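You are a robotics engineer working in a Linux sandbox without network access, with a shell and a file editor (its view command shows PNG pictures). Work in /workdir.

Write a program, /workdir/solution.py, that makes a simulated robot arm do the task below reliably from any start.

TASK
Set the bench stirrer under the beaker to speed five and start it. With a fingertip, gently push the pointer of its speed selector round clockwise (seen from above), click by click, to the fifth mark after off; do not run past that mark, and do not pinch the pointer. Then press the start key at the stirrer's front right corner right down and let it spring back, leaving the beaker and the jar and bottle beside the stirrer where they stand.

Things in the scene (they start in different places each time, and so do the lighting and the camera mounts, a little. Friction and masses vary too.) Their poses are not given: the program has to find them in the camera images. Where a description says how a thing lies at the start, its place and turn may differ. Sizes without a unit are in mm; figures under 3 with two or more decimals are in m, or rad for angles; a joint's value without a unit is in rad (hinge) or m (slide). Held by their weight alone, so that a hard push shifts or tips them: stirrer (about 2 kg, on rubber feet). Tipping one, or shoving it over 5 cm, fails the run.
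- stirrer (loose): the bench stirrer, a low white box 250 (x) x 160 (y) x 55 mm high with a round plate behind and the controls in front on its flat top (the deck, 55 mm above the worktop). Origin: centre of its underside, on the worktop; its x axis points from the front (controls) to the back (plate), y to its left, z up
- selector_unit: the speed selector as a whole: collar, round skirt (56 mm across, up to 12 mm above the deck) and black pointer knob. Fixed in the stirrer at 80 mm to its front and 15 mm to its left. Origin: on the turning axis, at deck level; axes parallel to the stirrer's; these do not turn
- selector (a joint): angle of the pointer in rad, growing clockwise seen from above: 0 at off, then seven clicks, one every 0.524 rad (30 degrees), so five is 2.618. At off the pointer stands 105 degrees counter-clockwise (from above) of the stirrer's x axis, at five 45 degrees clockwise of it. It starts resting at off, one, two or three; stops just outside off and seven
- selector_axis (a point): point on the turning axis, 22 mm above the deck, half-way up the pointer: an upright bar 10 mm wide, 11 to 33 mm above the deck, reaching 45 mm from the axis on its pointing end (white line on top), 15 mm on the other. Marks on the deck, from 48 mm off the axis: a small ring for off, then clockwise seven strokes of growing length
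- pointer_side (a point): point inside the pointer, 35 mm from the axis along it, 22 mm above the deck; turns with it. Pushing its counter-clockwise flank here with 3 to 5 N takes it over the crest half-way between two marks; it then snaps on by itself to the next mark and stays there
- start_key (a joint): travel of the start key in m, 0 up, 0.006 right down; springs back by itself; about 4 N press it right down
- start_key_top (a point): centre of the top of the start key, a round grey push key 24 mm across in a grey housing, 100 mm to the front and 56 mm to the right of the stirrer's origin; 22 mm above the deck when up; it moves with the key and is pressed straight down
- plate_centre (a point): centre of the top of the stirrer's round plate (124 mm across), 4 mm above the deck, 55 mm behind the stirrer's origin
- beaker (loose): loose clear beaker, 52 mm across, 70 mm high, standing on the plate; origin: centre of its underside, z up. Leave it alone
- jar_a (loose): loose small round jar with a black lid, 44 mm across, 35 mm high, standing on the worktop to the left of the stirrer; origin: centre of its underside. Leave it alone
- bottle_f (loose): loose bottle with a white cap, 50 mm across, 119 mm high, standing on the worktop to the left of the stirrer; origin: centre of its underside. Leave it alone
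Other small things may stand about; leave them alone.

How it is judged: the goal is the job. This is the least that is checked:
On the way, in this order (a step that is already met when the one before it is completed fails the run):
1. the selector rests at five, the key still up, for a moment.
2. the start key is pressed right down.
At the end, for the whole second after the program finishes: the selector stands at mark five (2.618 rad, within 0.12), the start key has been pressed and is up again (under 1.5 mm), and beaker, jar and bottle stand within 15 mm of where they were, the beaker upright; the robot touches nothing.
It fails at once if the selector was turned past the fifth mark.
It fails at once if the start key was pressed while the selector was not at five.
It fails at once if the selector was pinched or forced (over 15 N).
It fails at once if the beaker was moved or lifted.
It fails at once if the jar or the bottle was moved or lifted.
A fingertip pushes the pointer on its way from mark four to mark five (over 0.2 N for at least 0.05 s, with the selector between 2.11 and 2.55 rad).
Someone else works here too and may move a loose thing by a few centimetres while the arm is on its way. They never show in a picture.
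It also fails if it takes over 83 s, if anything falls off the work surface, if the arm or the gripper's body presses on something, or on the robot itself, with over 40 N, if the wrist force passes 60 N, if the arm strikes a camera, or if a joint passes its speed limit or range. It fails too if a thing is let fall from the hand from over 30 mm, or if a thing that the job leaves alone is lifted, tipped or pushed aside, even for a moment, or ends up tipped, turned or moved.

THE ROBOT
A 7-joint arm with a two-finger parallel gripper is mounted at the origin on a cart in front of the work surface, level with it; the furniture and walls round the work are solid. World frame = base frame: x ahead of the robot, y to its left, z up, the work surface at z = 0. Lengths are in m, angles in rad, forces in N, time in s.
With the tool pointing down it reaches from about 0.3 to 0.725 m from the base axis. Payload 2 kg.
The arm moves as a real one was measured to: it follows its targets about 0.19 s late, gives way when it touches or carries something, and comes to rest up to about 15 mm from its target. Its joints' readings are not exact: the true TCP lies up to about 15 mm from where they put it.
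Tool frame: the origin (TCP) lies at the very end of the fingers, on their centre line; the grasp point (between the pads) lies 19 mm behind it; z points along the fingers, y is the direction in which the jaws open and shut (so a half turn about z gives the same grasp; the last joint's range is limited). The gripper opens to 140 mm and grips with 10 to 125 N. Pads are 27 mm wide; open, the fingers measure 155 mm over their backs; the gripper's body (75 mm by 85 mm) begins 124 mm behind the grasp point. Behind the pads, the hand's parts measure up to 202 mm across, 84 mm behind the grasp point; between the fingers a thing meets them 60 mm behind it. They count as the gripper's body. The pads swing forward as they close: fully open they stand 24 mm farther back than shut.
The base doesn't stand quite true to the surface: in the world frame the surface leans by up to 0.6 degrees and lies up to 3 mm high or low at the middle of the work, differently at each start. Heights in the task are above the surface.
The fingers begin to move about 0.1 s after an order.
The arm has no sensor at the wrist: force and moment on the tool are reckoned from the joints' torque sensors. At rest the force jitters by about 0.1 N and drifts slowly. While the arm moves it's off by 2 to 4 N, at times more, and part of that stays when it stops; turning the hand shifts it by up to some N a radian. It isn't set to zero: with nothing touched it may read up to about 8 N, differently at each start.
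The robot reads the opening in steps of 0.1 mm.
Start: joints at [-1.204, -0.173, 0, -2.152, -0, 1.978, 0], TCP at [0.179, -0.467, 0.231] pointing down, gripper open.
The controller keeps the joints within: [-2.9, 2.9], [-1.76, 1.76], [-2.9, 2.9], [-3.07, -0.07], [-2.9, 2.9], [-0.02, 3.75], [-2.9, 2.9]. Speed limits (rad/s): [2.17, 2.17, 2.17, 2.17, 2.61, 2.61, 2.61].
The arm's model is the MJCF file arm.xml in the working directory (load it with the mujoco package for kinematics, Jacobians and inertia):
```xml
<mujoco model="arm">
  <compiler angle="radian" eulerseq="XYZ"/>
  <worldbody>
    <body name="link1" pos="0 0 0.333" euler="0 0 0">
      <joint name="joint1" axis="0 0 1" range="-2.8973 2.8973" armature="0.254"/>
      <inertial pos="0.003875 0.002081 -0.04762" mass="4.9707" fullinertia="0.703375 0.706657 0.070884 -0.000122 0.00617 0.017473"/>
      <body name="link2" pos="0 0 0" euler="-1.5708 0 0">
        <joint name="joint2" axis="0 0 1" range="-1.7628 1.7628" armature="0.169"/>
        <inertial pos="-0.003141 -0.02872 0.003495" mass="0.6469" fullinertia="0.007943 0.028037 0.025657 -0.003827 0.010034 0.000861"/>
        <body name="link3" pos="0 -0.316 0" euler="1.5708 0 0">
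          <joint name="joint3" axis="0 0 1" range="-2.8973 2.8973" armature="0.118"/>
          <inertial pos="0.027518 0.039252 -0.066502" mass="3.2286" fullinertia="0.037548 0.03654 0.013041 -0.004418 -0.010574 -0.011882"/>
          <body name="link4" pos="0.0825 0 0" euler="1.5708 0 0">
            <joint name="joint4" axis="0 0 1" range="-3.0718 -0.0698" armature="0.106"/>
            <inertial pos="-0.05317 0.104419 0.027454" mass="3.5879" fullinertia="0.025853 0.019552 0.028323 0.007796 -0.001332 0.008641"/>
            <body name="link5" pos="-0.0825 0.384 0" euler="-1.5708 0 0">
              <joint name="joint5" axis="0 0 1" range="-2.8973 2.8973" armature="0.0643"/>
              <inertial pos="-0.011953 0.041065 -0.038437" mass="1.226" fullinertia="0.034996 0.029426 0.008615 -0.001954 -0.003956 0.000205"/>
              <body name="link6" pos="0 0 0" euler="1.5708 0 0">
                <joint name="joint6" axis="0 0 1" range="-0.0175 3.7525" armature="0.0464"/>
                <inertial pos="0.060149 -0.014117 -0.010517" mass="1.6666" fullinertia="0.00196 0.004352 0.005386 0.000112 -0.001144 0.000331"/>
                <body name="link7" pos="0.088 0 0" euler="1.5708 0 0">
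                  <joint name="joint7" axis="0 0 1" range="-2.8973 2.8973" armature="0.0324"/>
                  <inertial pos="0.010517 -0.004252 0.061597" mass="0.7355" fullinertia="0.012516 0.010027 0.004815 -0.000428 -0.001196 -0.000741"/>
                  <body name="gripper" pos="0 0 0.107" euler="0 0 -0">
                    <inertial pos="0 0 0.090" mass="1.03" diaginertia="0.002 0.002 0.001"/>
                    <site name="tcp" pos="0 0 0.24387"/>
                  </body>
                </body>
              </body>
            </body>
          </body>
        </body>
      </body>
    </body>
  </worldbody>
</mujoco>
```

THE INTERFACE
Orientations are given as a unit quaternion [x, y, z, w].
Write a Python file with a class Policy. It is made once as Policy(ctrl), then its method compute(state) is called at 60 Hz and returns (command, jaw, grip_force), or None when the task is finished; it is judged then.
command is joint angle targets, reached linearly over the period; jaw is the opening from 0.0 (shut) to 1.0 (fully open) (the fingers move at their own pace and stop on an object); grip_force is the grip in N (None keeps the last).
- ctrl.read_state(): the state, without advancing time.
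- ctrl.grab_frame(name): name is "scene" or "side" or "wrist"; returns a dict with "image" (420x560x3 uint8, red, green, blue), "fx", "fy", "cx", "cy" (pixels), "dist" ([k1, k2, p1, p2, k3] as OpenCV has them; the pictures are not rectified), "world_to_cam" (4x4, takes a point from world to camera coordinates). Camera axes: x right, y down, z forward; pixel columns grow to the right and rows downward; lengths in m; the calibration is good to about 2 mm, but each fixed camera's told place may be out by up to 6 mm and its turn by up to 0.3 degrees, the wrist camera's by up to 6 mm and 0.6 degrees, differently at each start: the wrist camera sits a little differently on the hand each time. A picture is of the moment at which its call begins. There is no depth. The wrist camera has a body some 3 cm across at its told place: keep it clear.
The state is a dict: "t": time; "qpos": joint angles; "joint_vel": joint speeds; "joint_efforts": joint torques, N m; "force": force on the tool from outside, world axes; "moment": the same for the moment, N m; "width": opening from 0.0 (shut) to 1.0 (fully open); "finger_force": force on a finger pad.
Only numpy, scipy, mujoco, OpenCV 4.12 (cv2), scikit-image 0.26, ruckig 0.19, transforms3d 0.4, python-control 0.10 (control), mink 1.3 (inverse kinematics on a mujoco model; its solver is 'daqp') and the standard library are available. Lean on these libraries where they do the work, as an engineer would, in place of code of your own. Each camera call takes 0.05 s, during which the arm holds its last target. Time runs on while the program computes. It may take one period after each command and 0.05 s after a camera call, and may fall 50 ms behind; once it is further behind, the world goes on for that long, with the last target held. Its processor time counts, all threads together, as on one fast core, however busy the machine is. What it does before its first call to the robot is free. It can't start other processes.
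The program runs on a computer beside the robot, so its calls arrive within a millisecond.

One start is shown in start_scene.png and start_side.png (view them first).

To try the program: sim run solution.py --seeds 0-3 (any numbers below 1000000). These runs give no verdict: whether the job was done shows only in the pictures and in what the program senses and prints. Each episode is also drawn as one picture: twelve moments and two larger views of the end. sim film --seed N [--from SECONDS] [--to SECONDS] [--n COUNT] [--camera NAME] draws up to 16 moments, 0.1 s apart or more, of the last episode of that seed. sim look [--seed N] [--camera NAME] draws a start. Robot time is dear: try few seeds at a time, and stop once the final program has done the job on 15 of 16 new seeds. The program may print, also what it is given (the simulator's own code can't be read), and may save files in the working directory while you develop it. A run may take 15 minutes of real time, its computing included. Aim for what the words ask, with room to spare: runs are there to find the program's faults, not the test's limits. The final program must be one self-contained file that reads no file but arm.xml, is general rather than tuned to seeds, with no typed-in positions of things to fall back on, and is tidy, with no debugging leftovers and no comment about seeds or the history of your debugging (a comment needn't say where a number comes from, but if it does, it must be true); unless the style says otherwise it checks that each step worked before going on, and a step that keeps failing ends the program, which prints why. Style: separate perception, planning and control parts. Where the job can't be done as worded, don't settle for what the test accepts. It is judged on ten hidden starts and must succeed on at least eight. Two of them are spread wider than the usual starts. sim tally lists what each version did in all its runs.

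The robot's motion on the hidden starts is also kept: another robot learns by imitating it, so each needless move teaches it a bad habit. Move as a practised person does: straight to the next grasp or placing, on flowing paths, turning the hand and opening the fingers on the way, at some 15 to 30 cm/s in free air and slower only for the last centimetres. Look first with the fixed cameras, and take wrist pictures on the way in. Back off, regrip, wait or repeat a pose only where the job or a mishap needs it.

View /workdir/start_scene.png

View /workdir/start_side.png

```bash
cd /workdir; ls -la; sim --help; nproc; python -V
```

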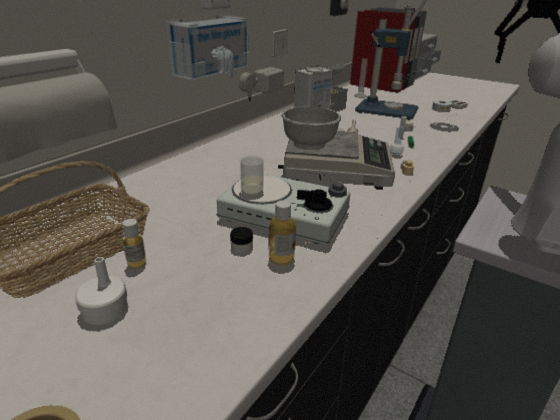

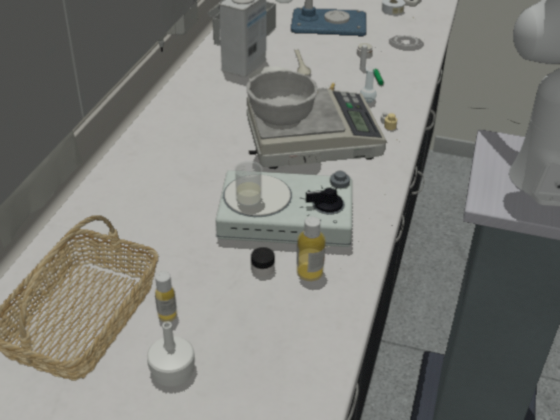

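```text
total 652
drwxr-xr-x  3 agent agent   4096 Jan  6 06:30 .
drwxr-xr-x 23 root  root    4096 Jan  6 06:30 ..
-rw-r--r--  1 agent agent   2535 Jan  1  1970 arm.xml
drwxr-xr-x  2 agent agent   4096 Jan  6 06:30 pics
-rw-r--r--  1 agent agent 385467 Jan  1  1970 start_scene.png
-rw-r--r--  1 agent agent 259085 Jan  1  1970 start_side.png
usage: sim [-h] {run,look,film,tally} ...

positional arguments:
  {run,look,film,tally}

options:
  -h, --help            show this help message and exit
4
Python 3.13.15
```

```bash
cd /workdir; for c in run look film tally; do sim $c --help; done; ls pics; sim tally
```

```bash
cd /workdir; for s in 1 2 3 4 5 6; do sim look --seed $s; done; sim look --seed 1 --camera wrist; ls pics
```

```text
usage: sim run [-h] [--seeds SEEDS] [--film] program

positional arguments:
  program

options:
  -h, --help     show this help message and exit
  --seeds SEEDS
  --film
usage: sim look [-h] [--seed SEED] [--camera CAMERA]

options:
  -h, --help       show this help message and exit
  --seed SEED
  --camera CAMERA
usage: sim film [-h] [--seed SEED] [--from START] [--to STOP] [--n N]
                [--camera CAMERA]

options:
  -h, --help       show this help message and exit
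  --seed SEED
  --from START
  --to STOP
  --n N
  --camera CAMERA
usage: sim tally [-h] [program]

positional arguments:
  program

options:
  -h, --help  show this help message and exit
no runs yet
```

```text
picture: /workdir/pics/look_1.png
picture: /workdir/pics/look_2.png
picture: /workdir/pics/look_3.png
picture: /workdir/pics/look_4.png
picture: /workdir/pics/look_5.png
picture: /workdir/pics/look_6.png
picture: /workdir/pics/look_7.png
look_1.png
look_2.png
look_3.png
look_4.png
look_5.png
look_6.png
look_7.png
```

```bash
cd /workdir; python -c "
import cv2,numpy as np
im=[cv2.imread(f'pics/look_{i}.png') for i in range(1,8)]
print([i.shape for i in im])
cv2.imwrite('/tmp/m.png',np.vstack([np.hstack(im[:3]),np.hstack(im[3:6])]))
"
```

View /tmp/m.png

View /workdir/pics/look_7.png

```text
[(420, 560, 3), (420, 560, 3), (420, 560, 3), (420, 560, 3), (420, 560, 3), (420, 560, 3), (420, 560, 3)]
```

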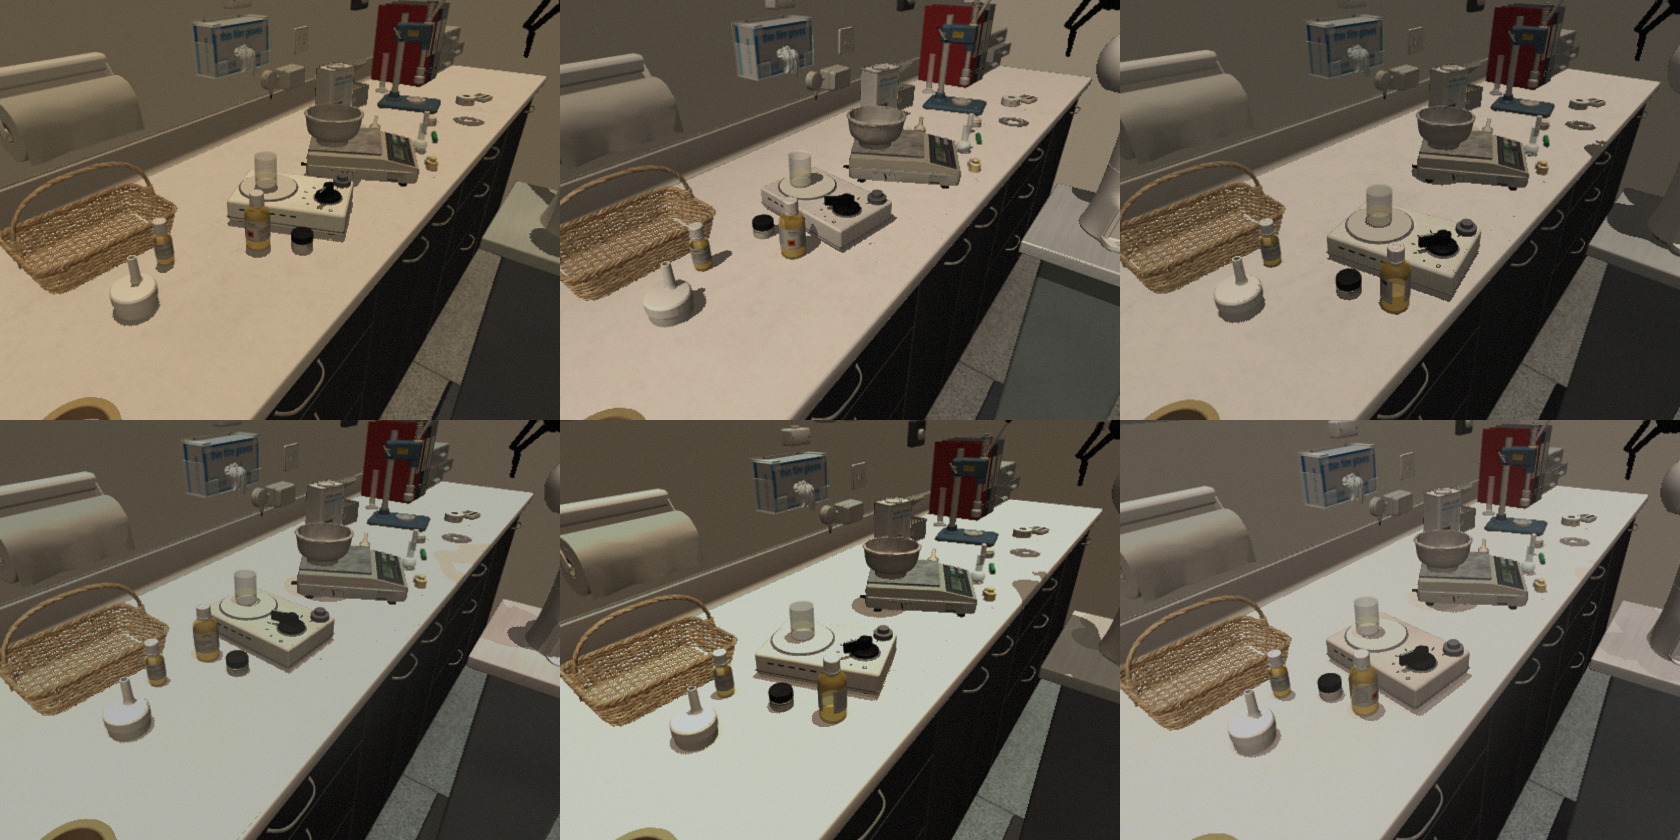

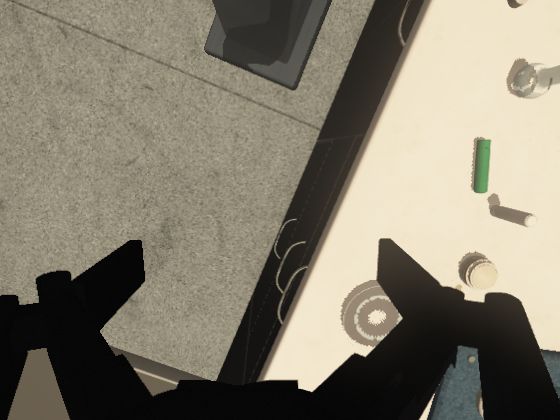

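```bash
cd /workdir; mkdir -p dev data; cat > dev/probe0.py <<'E'
import pickle,time,numpy as np,glob
class Policy:
    def __init__(s,ctrl): s.c=ctrl
    def compute(s,st):
        d={n:s.c.grab_frame(n) for n in('scene','side','wrist')}; d['st']=st
        pickle.dump(d,open(f'/workdir/data/start_{time.time_ns()}.pkl','wb'))
        print(st)
        for n in('scene','side','wrist'): print(n,{k:np.round(v,4) for k,v in d[n].items() if k!='image'})
        return None
E
sim run dev/probe0.py --seeds 0-5 | head -120; ls data pics
```

```text
seed 0: ran (1.45 s)
  peaks (forces smoothed over 0.04 s; joint_speed as a share of its limit): {'wrist_N': 0.08, 'joint_speed': 0.0}
  printed:
    {'t': 0.0, 'qpos': array([-1.20400640e+00, -1.73610356e-01,  1.23120541e-05, -2.15279593e+00,
           -5.24890087e-08,  1.97849887e+00,  1.21275573e-05]), 'joint_vel': array([-1.91834971e-03, -8.72025574e-04, -1.47019553e-03,  1.18279064e-04,
            1.02286833e-03,  2.45251931e-03,  7.06339889e-05]), 'joint_efforts': array([ -1.03861707, -26.27790557,  -1.1410099 ,  24.67912247,
             0.30738665,   2.73999131,   0.0703947 ]), 'force': array([ 1.67557516,  0.88323718, -1.33032927]), 'moment': array([ 0.13420268, -0.22175415,  0.02214016]), 'finger_force': 0.0, 'width': 1.0003285714285715}
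    scene {'fx': np.float64(422.8722), 'fy': np.float64(422.8722), 'cx': np.float64(280.4284), 'cy': np.float64(202.3194), 'dist': array([0.0288, 0.    , 0.    , 0.    , 0.    ]), 'world_to_cam': array([[-0.8289, -0.5588, -0.0256,  0.5714],
           [-0.2618,  0.4279, -0.8651,  0.0292],
           [ 0.4944, -0.7104, -0.501 ,  0.9046],
           [ 0.    ,  0.    ,  0.    ,  1.    ]])}
    side {'fx': np.float64(742.2205), 'fy': np.float64(742.2205), 'cx': np.float64(278.8243), 'cy': np.float64(207.5935), 'dist': array([-0.0863,  0.    ,  0.    ,  0.    ,  0.    ]), 'world_to_cam': array([[-0.9654, -0.2603, -0.012 ,  0.5378],
           [-0.1535,  0.6052, -0.7811, -0.0865],
           [ 0.2106, -0.7523, -0.6242,  1.5512],
           [ 0.    ,  0.    ,  0.    ,  1.    ]])}
    wrist {'fx': np.float64(350.9389), 'fy': np.float64(350.9389), 'cx': np.float64(278.0154), 'cy': np.float64(211.585), 'dist': array([-0.0234,  0.    ,  0.    ,  0.    ,  0.    ]), 'world_to_cam': array([[ 9.334e-01,  3.588e-01, -3.000e-04, -7.000e-03],
           [ 3.510e-01, -9.129e-01,  2.083e-01, -5.157e-01],
           [ 7.450e-02, -1.945e-01, -9.781e-01,  3.552e-01],
           [ 0.000e+00,  0.000e+00,  0.000e+00,  1.000e+00]])}
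seed 1: ran (1.45 s)
  peaks (forces smoothed over 0.04 s; joint_speed as a share of its limit): {'wrist_N': 0.05, 'joint_speed': 0.0}
  printed:
    {'t': 0.0, 'qpos': array([-1.20399880e+00, -1.73607785e-01,  1.58950605e-06, -2.15280692e+00,
            2.06329010e-06,  1.97851920e+00, -3.24048335e-06]), 'joint_vel': array([-0.00161452,  0.00016667,  0.00241842,  0.00221948,  0.00129459,
            0.00062025,  0.00078428]), 'joint_efforts': array([ 9.38452213e-01, -2.61167806e+01,  8.91755036e-01,  2.37360170e+01,
            7.76128382e-01,  2.32823488e+00, -1.92461666e-02]), 'force': array([-0.51418628, -2.50842045, -0.38800466]), 'moment': array([-0.03614327,  0.01155664, -0.06144929]), 'finger_force': 0.0, 'width': 1.0003285714285715}
    scene {'fx': np.float64(422.8722), 'fy': np.float64(422.8722), 'cx': np.float64(280.4284), 'cy': np.float64(202.3194), 'dist': array([0.0288, 0.    , 0.    , 0.    , 0.    ]), 'world_to_cam': array([[-0.7997, -0.6004,  0.0024,  0.6251],
           [-0.3054,  0.4033, -0.8626,  0.05  ],
           [ 0.5169, -0.6905, -0.5059,  0.8916],
           [ 0.    ,  0.    ,  0.    ,  1.    ]])}
    side {'fx': np.float64(742.2205), 'fy': np.float64(742.2205), 'cx': np.float64(278.8243), 'cy': np.float64(207.5935), 'dist': array([-0.0863,  0.    ,  0.    ,  0.    ,  0.    ]), 'world_to_cam': array([[-0.9701, -0.2428,  0.0024,  0.5287],
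           [-0.1556,  0.6139, -0.7739, -0.0943],
           [ 0.1864, -0.7511, -0.6333,  1.5758],
           [ 0.    ,  0.    ,  0.    ,  1.    ]])}
    wrist {'fx': np.float64(350.9389), 'fy': np.float64(350.9389), 'cx': np.float64(278.0154), 'cy': np.float64(211.585), 'dist': array([-0.0234,  0.    ,  0.    ,  0.    ,  0.    ]), 'world_to_cam': array([[ 9.334e-01,  3.588e-01, -3.000e-04, -7.000e-03],
           [ 3.510e-01, -9.129e-01,  2.083e-01, -5.157e-01],
           [ 7.450e-02, -1.945e-01, -9.781e-01,  3.552e-01],
           [ 0.000e+00,  0.000e+00,  0.000e+00,  1.000e+00]])}
seed 2: ran (1.45 s)
  peaks (forces smoothed over 0.04 s; joint_speed as a share of its limit): {'wrist_N': 0.07, 'joint_speed': 0.0}
  printed:
    {'t': 0.0, 'qpos': array([-1.20398831e+00, -1.73602214e-01,  6.53044211e-06, -2.15279625e+00,
           -6.36538551e-06,  1.97852559e+00,  1.87264575e-06]), 'joint_vel': array([ 0.00117352,  0.00029106,  0.00096831, -0.00162728,  0.00083071,
            0.00042622,  0.00028089]), 'joint_efforts': array([-1.06526431e-01, -2.62825802e+01, -2.39873221e-01,  2.47695093e+01,
            5.30388589e-01,  2.71635896e+00, -1.98686757e-02]), 'force': array([-0.14617399,  0.41421657, -1.5851276 ]), 'moment': array([ 0.02112613, -0.11876527, -0.03578798]), 'finger_force': 0.0, 'width': 1.0003285714285715}
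    scene {'fx': np.float64(422.8722), 'fy': np.float64(422.8722), 'cx': np.float64(280.4284), 'cy': np.float64(202.3194), 'dist': array([0.0288, 0.    , 0.    , 0.    , 0.    ]), 'world_to_cam': array([[-0.8088, -0.5881, -0.0037,  0.5826],
           [-0.2975,  0.4144, -0.8601,  0.044 ],
           [ 0.5073, -0.6945, -0.5102,  0.8984],
           [ 0.    ,  0.    ,  0.    ,  1.    ]])}
    side {'fx': np.float64(742.2205), 'fy': np.float64(742.2205), 'cx': np.float64(278.8243), 'cy': np.float64(207.5935), 'dist': array([-0.0863,  0.    ,  0.    ,  0.    ,  0.    ]), 'world_to_cam': array([[-0.9649, -0.2614, -0.0241,  0.5705],
           [-0.1491,  0.6213, -0.7692, -0.1038],
           [ 0.2161, -0.7386, -0.6385,  1.5491],
           [ 0.    ,  0.    ,  0.    ,  1.    ]])}
    wrist {'fx': np.float64(350.9389), 'fy': np.float64(350.9389), 'cx': np.float64(278.0154), 'cy': np.float64(211.585), 'dist': array([-0.0234,  0.    ,  0.    ,  0.    ,  0.    ]), 'world_to_cam': array([[ 9.334e-01,  3.588e-01, -3.000e-04, -7.000e-03],
           [ 3.510e-01, -9.129e-01,  2.083e-01, -5.157e-01],
           [ 7.450e-02, -1.945e-01, -9.781e-01,  3.552e-01],
           [ 0.000e+00,  0.000e+00,  0.000e+00,  1.000e+00]])}
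seed 3: ran (1.45 s)
  peaks (forces smoothed over 0.04 s; joint_speed as a share of its limit): {'wrist_N': 0.07, 'joint_speed': 0.0}
  printed:
    {'t': 0.0, 'qpos': array([-1.20399561e+00, -1.73617878e-01, -1.22386002e-06, -2.15280716e+00,
            1.26962623e-05,  1.97851464e+00,  4.52334471e-06]), 'joint_vel': array([ 6.97929154e-05,  4.93774202e-04, -6.65066146e-04, -1.76172412e-03,
           -3.93732839e-04, -8.24645837e-04,  3.24465251e-04]), 'joint_efforts': array([ -0.92961569, -24.49596227,  -1.13378537,  22.92451423,
             0.52353026,   2.39143007,   0.09543765]), 'force': array([0.92352856, 1.09957799, 2.24121853]), 'moment': array([-0.01667977, -0.07963824,  0.04014165]), 'finger_force': 0.0, 'width': 1.0003285714285715}
    scene {'fx': np.float64(422.8722), 'fy': np.float64(422.8722), 'cx': np.float64(280.4284), 'cy': np.float64(202.3194), 'dist': array([0.0288, 0.    , 0.    , 0.    , 0.    ]), 'world_to_cam': array([[-0.7988, -0.6016,  0.0105,  0.6007],
           [-0.3067,  0.3921, -0.8673,  0.0624],
           [ 0.5176, -0.6959, -0.4978,  0.8984],
           [ 0.    ,  0.    ,  0.    ,  1.    ]])}
    side {'fx': np.float64(742.2205), 'fy': np.float64(742.2205), 'cx': np.float64(278.8243), 'cy': np.float64(207.5935), 'dist': array([-0.0863,  0.    ,  0.    ,  0.    ,  0.    ]), 'world_to_cam': array([[-0.9527, -0.3038,  0.0117,  0.564 ],
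           [-0.2019,  0.6032, -0.7716, -0.0823],
           [ 0.2274, -0.7375, -0.636 ,  1.5434],
           [ 0.    ,  0.    ,  0.    ,  1.    ]])}
    wrist {'fx': np.float64(350.9389), 'fy': np.float64(350.9389), 'cx': np.float64(278.0154), 'cy': np.float64(211.585), 'dist': array([-0.0234,  0.    ,  0.    ,  0.    ,  0.    ]), 'world_to_cam': array([[ 9.334e-01,  3.588e-01, -3.000e-04, -7.000e-03],
           [ 3.510e-01, -9.129e-01,  2.083e-01, -5.157e-01],
           [ 7.450e-02, -1.945e-01, -9.781e-01,  3.552e-01],
           [ 0.000e+00,  0.000e+00,  0.000e+00,  1.000e+00]])}
seed 4: ran (1.45 s)
  peaks (forces smoothed over 0.04 s; joint_speed as a share of its limit): {'wrist_N': 0.05, 'joint_speed': 0.0}
  printed:
    {'t': 0.0, 'qpos': array([-1.20399677e+00, -1.73611723e-01,  4.29384311e-06, -2.15279766e+00,
            3.81593204e-06,  1.97851430e+00, -1.23793635e-05]), 'joint_vel': array([-0.00047508, -0.00018273, -0.00104602,  0.00096959,  0.00068917,
           -0.00031615, -0.00029006]), 'joint_efforts': array([  1.84738844, -25.97907626,   1.70136801,  24.16815515,
             1.47545911,   2.61337999,   0.19395204]), 'force': array([-3.54967103, -1.30053344, -0.4968192 ]), 'moment': array([-0.20716966,  0.50777246,  0.19608668]), 'finger_force': 0.0, 'width': 1.0003285714285715}
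    scene {'fx': np.float64(422.8722), 'fy': np.float64(422.8722), 'cx': np.float64(280.4284), 'cy': np.float64(202.3194), 'dist': array([0.0288, 0.    , 0.    , 0.    , 0.    ]), 'world_to_cam': array([[-0.8106, -0.5855,  0.013 ,  0.6035],
           [-0.311 ,  0.4116, -0.8567,  0.0555],
           [ 0.4962, -0.6985, -0.5157,  0.9231],
           [ 0.    ,  0.    ,  0.    ,  1.    ]])}
    side {'fx': np.float64(742.2205), 'fy': np.float64(742.2205), 'cx': np.float64(278.8243), 'cy': np.float64(207.5935), 'dist': array([-0.0863,  0.    ,  0.    ,  0.    ,  0.    ]), 'world_to_cam': array([[-0.9554, -0.294 ,  0.0276,  0.5605],
           [-0.2034,  0.5876, -0.7832, -0.0425],
           [ 0.214 , -0.7539, -0.6212,  1.5685],
           [ 0.    ,  0.    ,  0.    ,  1.    ]])}
    wrist {'fx': np.float64(350.9389), 'fy': np.float64(350.9389), 'cx': np.float64(278.0154), 'cy': np.float64(211.585), 'dist': array([-0.0234,  0.    ,  0.    ,  0.    ,  0.    ]), 'world_to_cam': array([[ 9.334e-01,  3.588e-01, -3.000e-04, -7.000e-03],
           [ 3.510e-01, -9.129e-01,  2.083e-01, -5.157e-01],
           [ 7.450e-02, -1.945e-01, -9.781e-01,  3.552e-01],
           [ 0.000e+00,  0.000e+00,  0.000e+00,  1.000e+00]])}
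seed 5: ran (1.45 s)
  peaks (forces smoothed over 0.04 s; joint_speed as a share of its limit): {'wrist_N': 0.08, 'joint_speed': 0.0}
  printed:
    {'t': 0.0, 'qpos': array([-1.20399511e+00, -1.73605706e-01,  2.29398083e-06, -2.15280566e+00,
            5.28416764e-06,  1.97850531e+00, -1.48055246e-05]), 'joint_vel': array([-0.00101347, -0.00134257,  0.00094387,  0.00060048,  0.00103929,
           -0.00267054, -0.00104672]), 'joint_efforts': array([  0.33631963, -25.665646  ,   0.14990983,  23.92653283,
             1.06653308,   2.38452956,   0.12071963]), 'force': array([-0.7701464 , -0.68510699, -0.48550999]), 'moment': array([-0.29470833,  0.28719272,  0.0661231 ]), 'finger_force': 0.0, 'width': 1.0003285714285715}
    scene {'fx': np.float64(422.8722), 'fy': np.float64(422.8722), 'cx': np.float64(280.4284), 'cy': np.float64(202.3194), 'dist': array([0.0288, 0.    , 0.    , 0.    , 0.    ]), 'world_to_cam': array([[-0.7997, -0.6002, -0.0156,  0.626 ],
           [-0.2727,  0.3863, -0.8811,  0.0685],
           [ 0.5349, -0.7004, -0.4726,  0.8942],
           [ 0.    ,  0.    ,  0.    ,  1.    ]])}
    side {'fx': np.float64(742.2205), 'fy': np.float64(742.2205), 'cx': np.float64(278.8243), 'cy': np.float64(207.5935), 'dist': array([-0.0863,  0.    ,  0.    ,  0.    ,  0.    ]), 'world_to_cam': array([[-0.9706, -0.2398, -0.0192,  0.5435],
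           [-0.141 ,  0.6318, -0.7622, -0.1266],
           [ 0.195 , -0.7371, -0.6471,  1.548 ],
           [ 0.    ,  0.    ,  0.    ,  1.    ]])}
    wrist {'fx': np.float64(350.9389), 'fy': np.float64(350.9389), 'cx': np.float64(278.0154), 'cy': np.float64(211.585), 'dist': array([-0.0234,  0.    ,  0.    ,  0.    ,  0.    ]), 'world_to_cam': array([[ 9.334e-01,  3.588e-01, -3.000e-04, -7.000e-03],
           [ 3.510e-01, -9.129e-01,  2.083e-01, -5.157e-01],
           [ 7.450e-02, -1.945e-01, -9.781e-01,  3.552e-01],
           [ 0.000e+00,  0.000e+00,  0.000e+00,  1.000e+00]])}
6 run
data:
start_1799217096799156467.pkl
start_1799217096816013993.pkl
start_1799217096855715200.pkl
start_1799217098861662244.pkl
start_1799217101045339391.pkl
start_1799217101189415795.pkl

pics:
look_1.png
look_2.png
look_3.png
look_4.png
look_5.png
look_6.png
look_7.png
```

```bash
cd /workdir; cat > dev/v0.py <<'E'
import pickle,glob,cv2,numpy as np,mujoco
np.set_printoptions(precision=4,suppress=True)
m=mujoco.MjModel.from_xml_path('arm.xml');d=mujoco.MjData(m)
rows=[]
for f in sorted(glob.glob('data/start*')):
    D=pickle.load(open(f,'rb'))
    d.qpos[:]=D['st']['qpos'];mujoco.mj_forward(m,d)
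    T=np.eye(4);T[:3,:3]=d.site_xmat[0].reshape(3,3);T[:3,3]=d.site_xpos[0]
    if not rows: print(T);print(np.linalg.inv(T)@np.linalg.inv(D['wrist']['world_to_cam']))
    r=[]
    for n in('scene','side'):
        F=D[n];print(n,np.linalg.inv(F['world_to_cam'])[:3,3])
        # top-down warp at deck height
        xs=np.arange(.25,.75,.001);ys=np.arange(-.25,.25,.001)
        X,Y=np.meshgrid(xs[::-1],ys[::-1],indexing='ij')
        P=np.stack([X,Y,0*X+.055],-1)@F['world_to_cam'][:3,:3].T+F['world_to_cam'][:3,3]
        u=P[...,:2]/P[...,2:];u=u*(1+F['dist'][0]*(u**2).sum(-1,keepdims=True))
        r.append(cv2.remap(F['image'][...,::-1],(u[...,0]*F['fx']+F['cx']).astype('f4'),(u[...,1]*F['fy']+F['cy']).astype('f4'),cv2.INTER_CUBIC))
    rows.append(np.hstack(r))
cv2.imwrite('/tmp/m.png',np.vstack([np.hstack(rows[i:i+2]) for i in(0,2,4)]))
E
python dev/v0.py
```

View /tmp/m.png

```text
[[ 0.3586 -0.9335 -0.0002  0.1792]
 [-0.9335 -0.3586  0.0006 -0.4664]
 [-0.0007 -0.     -1.      0.2308]
 [ 0.      0.      0.      1.    ]]
[[-0.0002  0.9779  0.209  -0.0694]
 [-1.     -0.0003  0.0002 -0.0072]
 [ 0.0003 -0.209   0.9779 -0.224 ]
 [ 0.      0.      0.      1.    ]]
scene [0.0543 0.9708 0.4927]
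side [0.2044 1.3698 0.9237]
scene [0.034  0.9621 0.495 ]
side [0.1697 1.3592 0.9115]
scene [0.0285 0.9484 0.4983]
side [0.2002 1.3579 0.923 ]
scene [0.0341 0.9494 0.493 ]
side [0.1793 1.3593 0.9072]
scene [0.041  0.9756 0.4927]
side [0.2079 1.3513 0.9156]
scene [0.0484 0.9753 0.5158]
side [0.1912 1.3722 0.9256]
```

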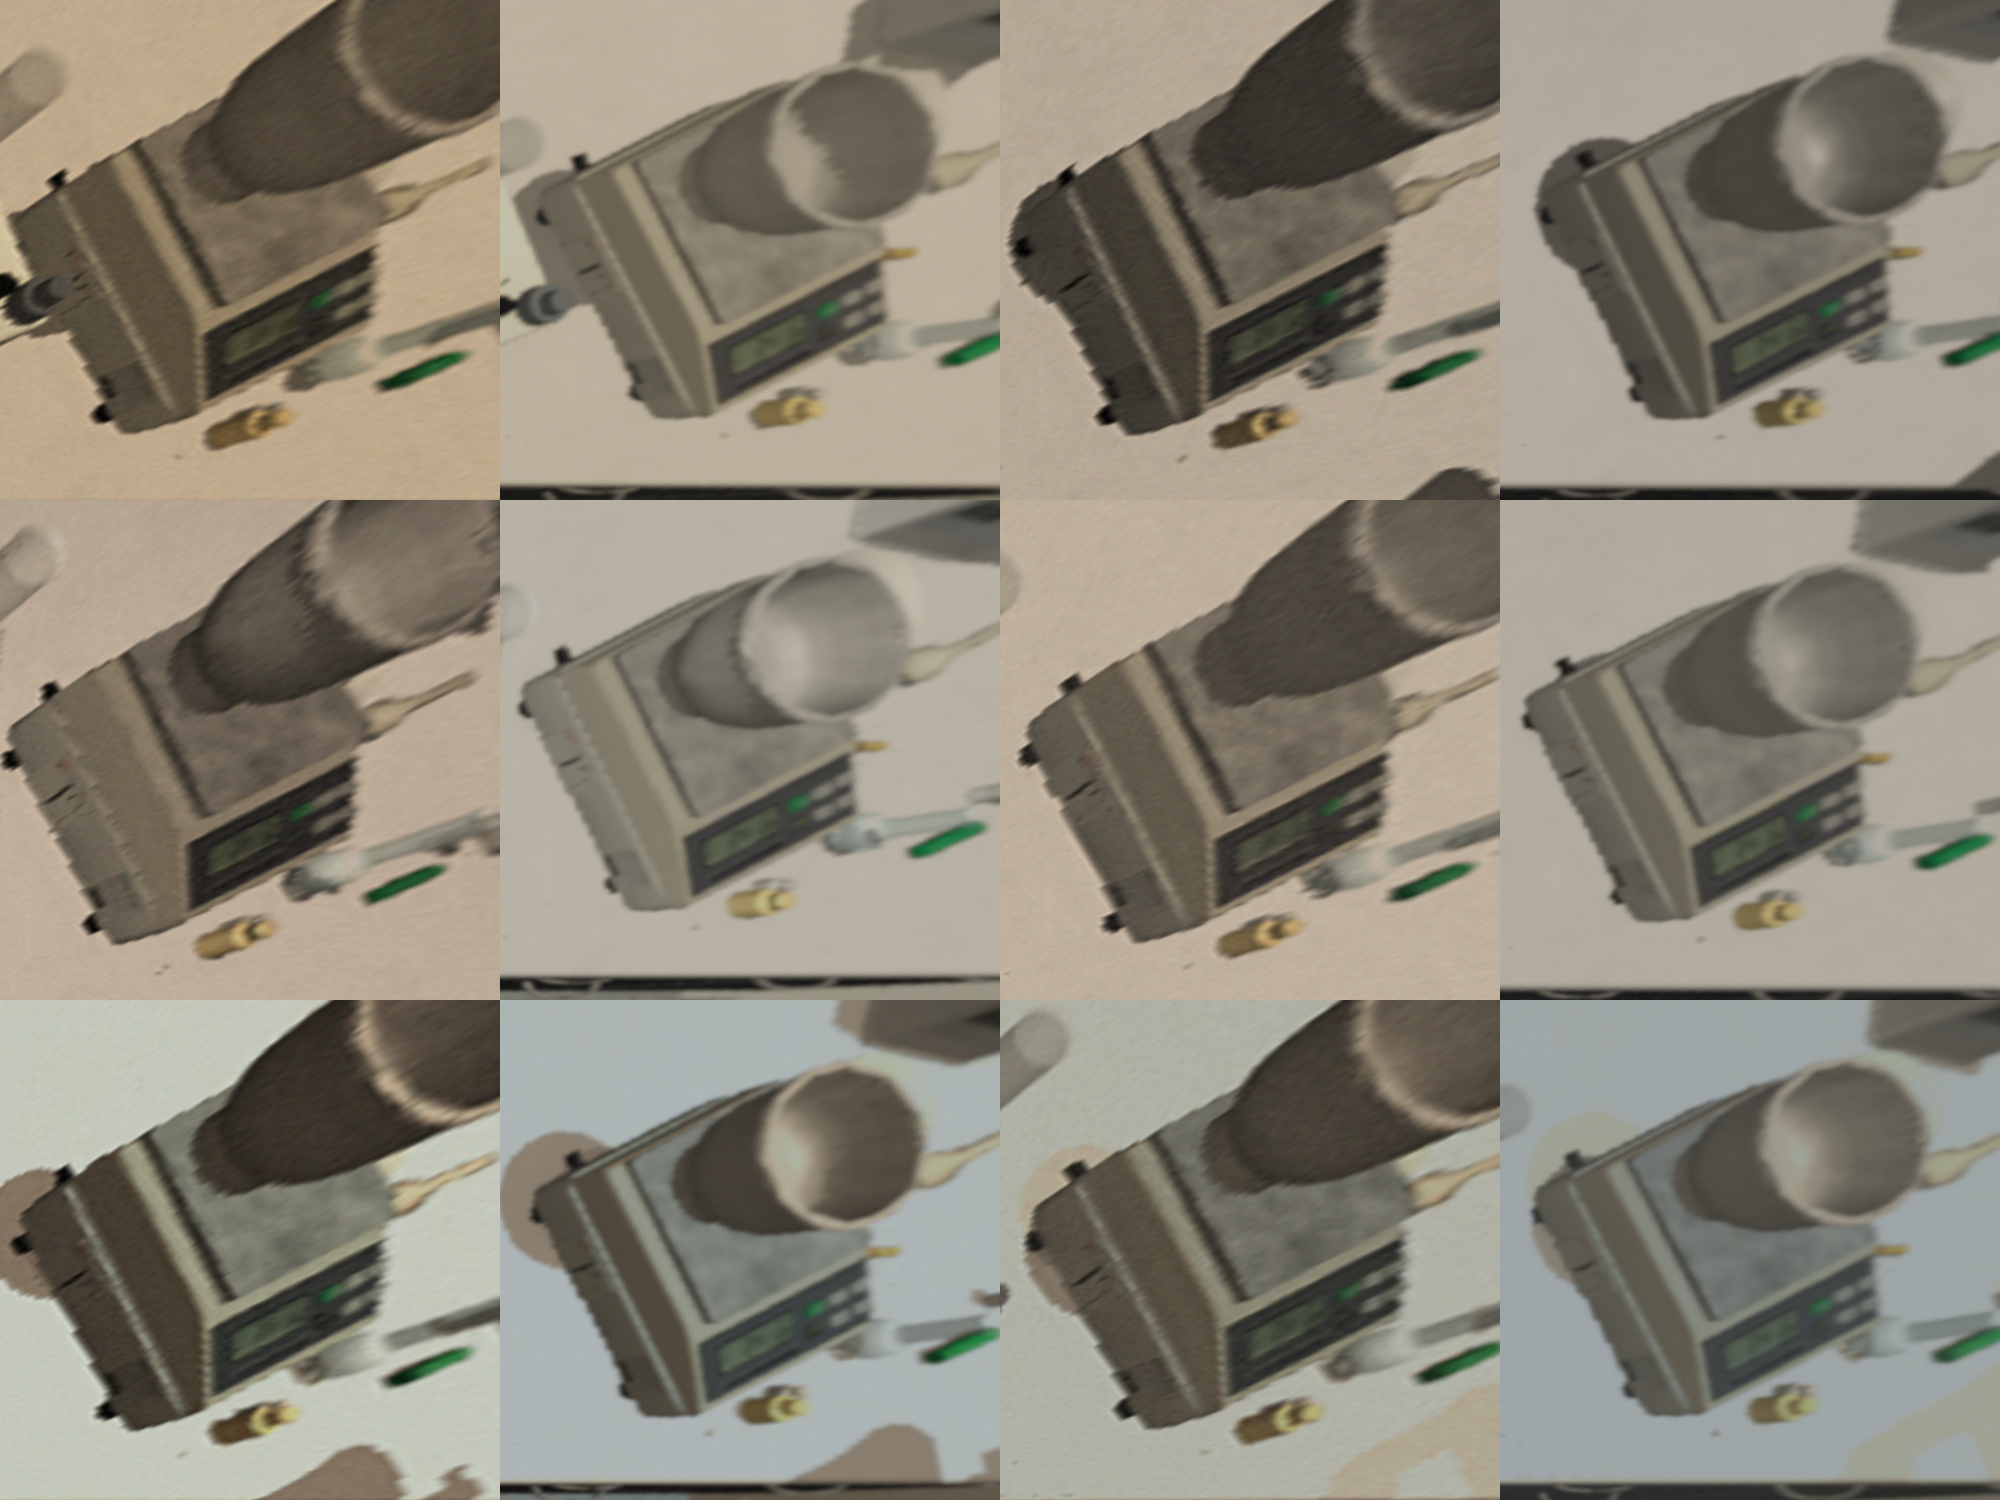

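```bash
cd /workdir; sed -i 's/ys=np.arange(-.25,.25,.001)/ys=np.arange(.1,.6,.001)/' dev/v0.py; python dev/v0.py >/dev/null
```

View /tmp/m.png

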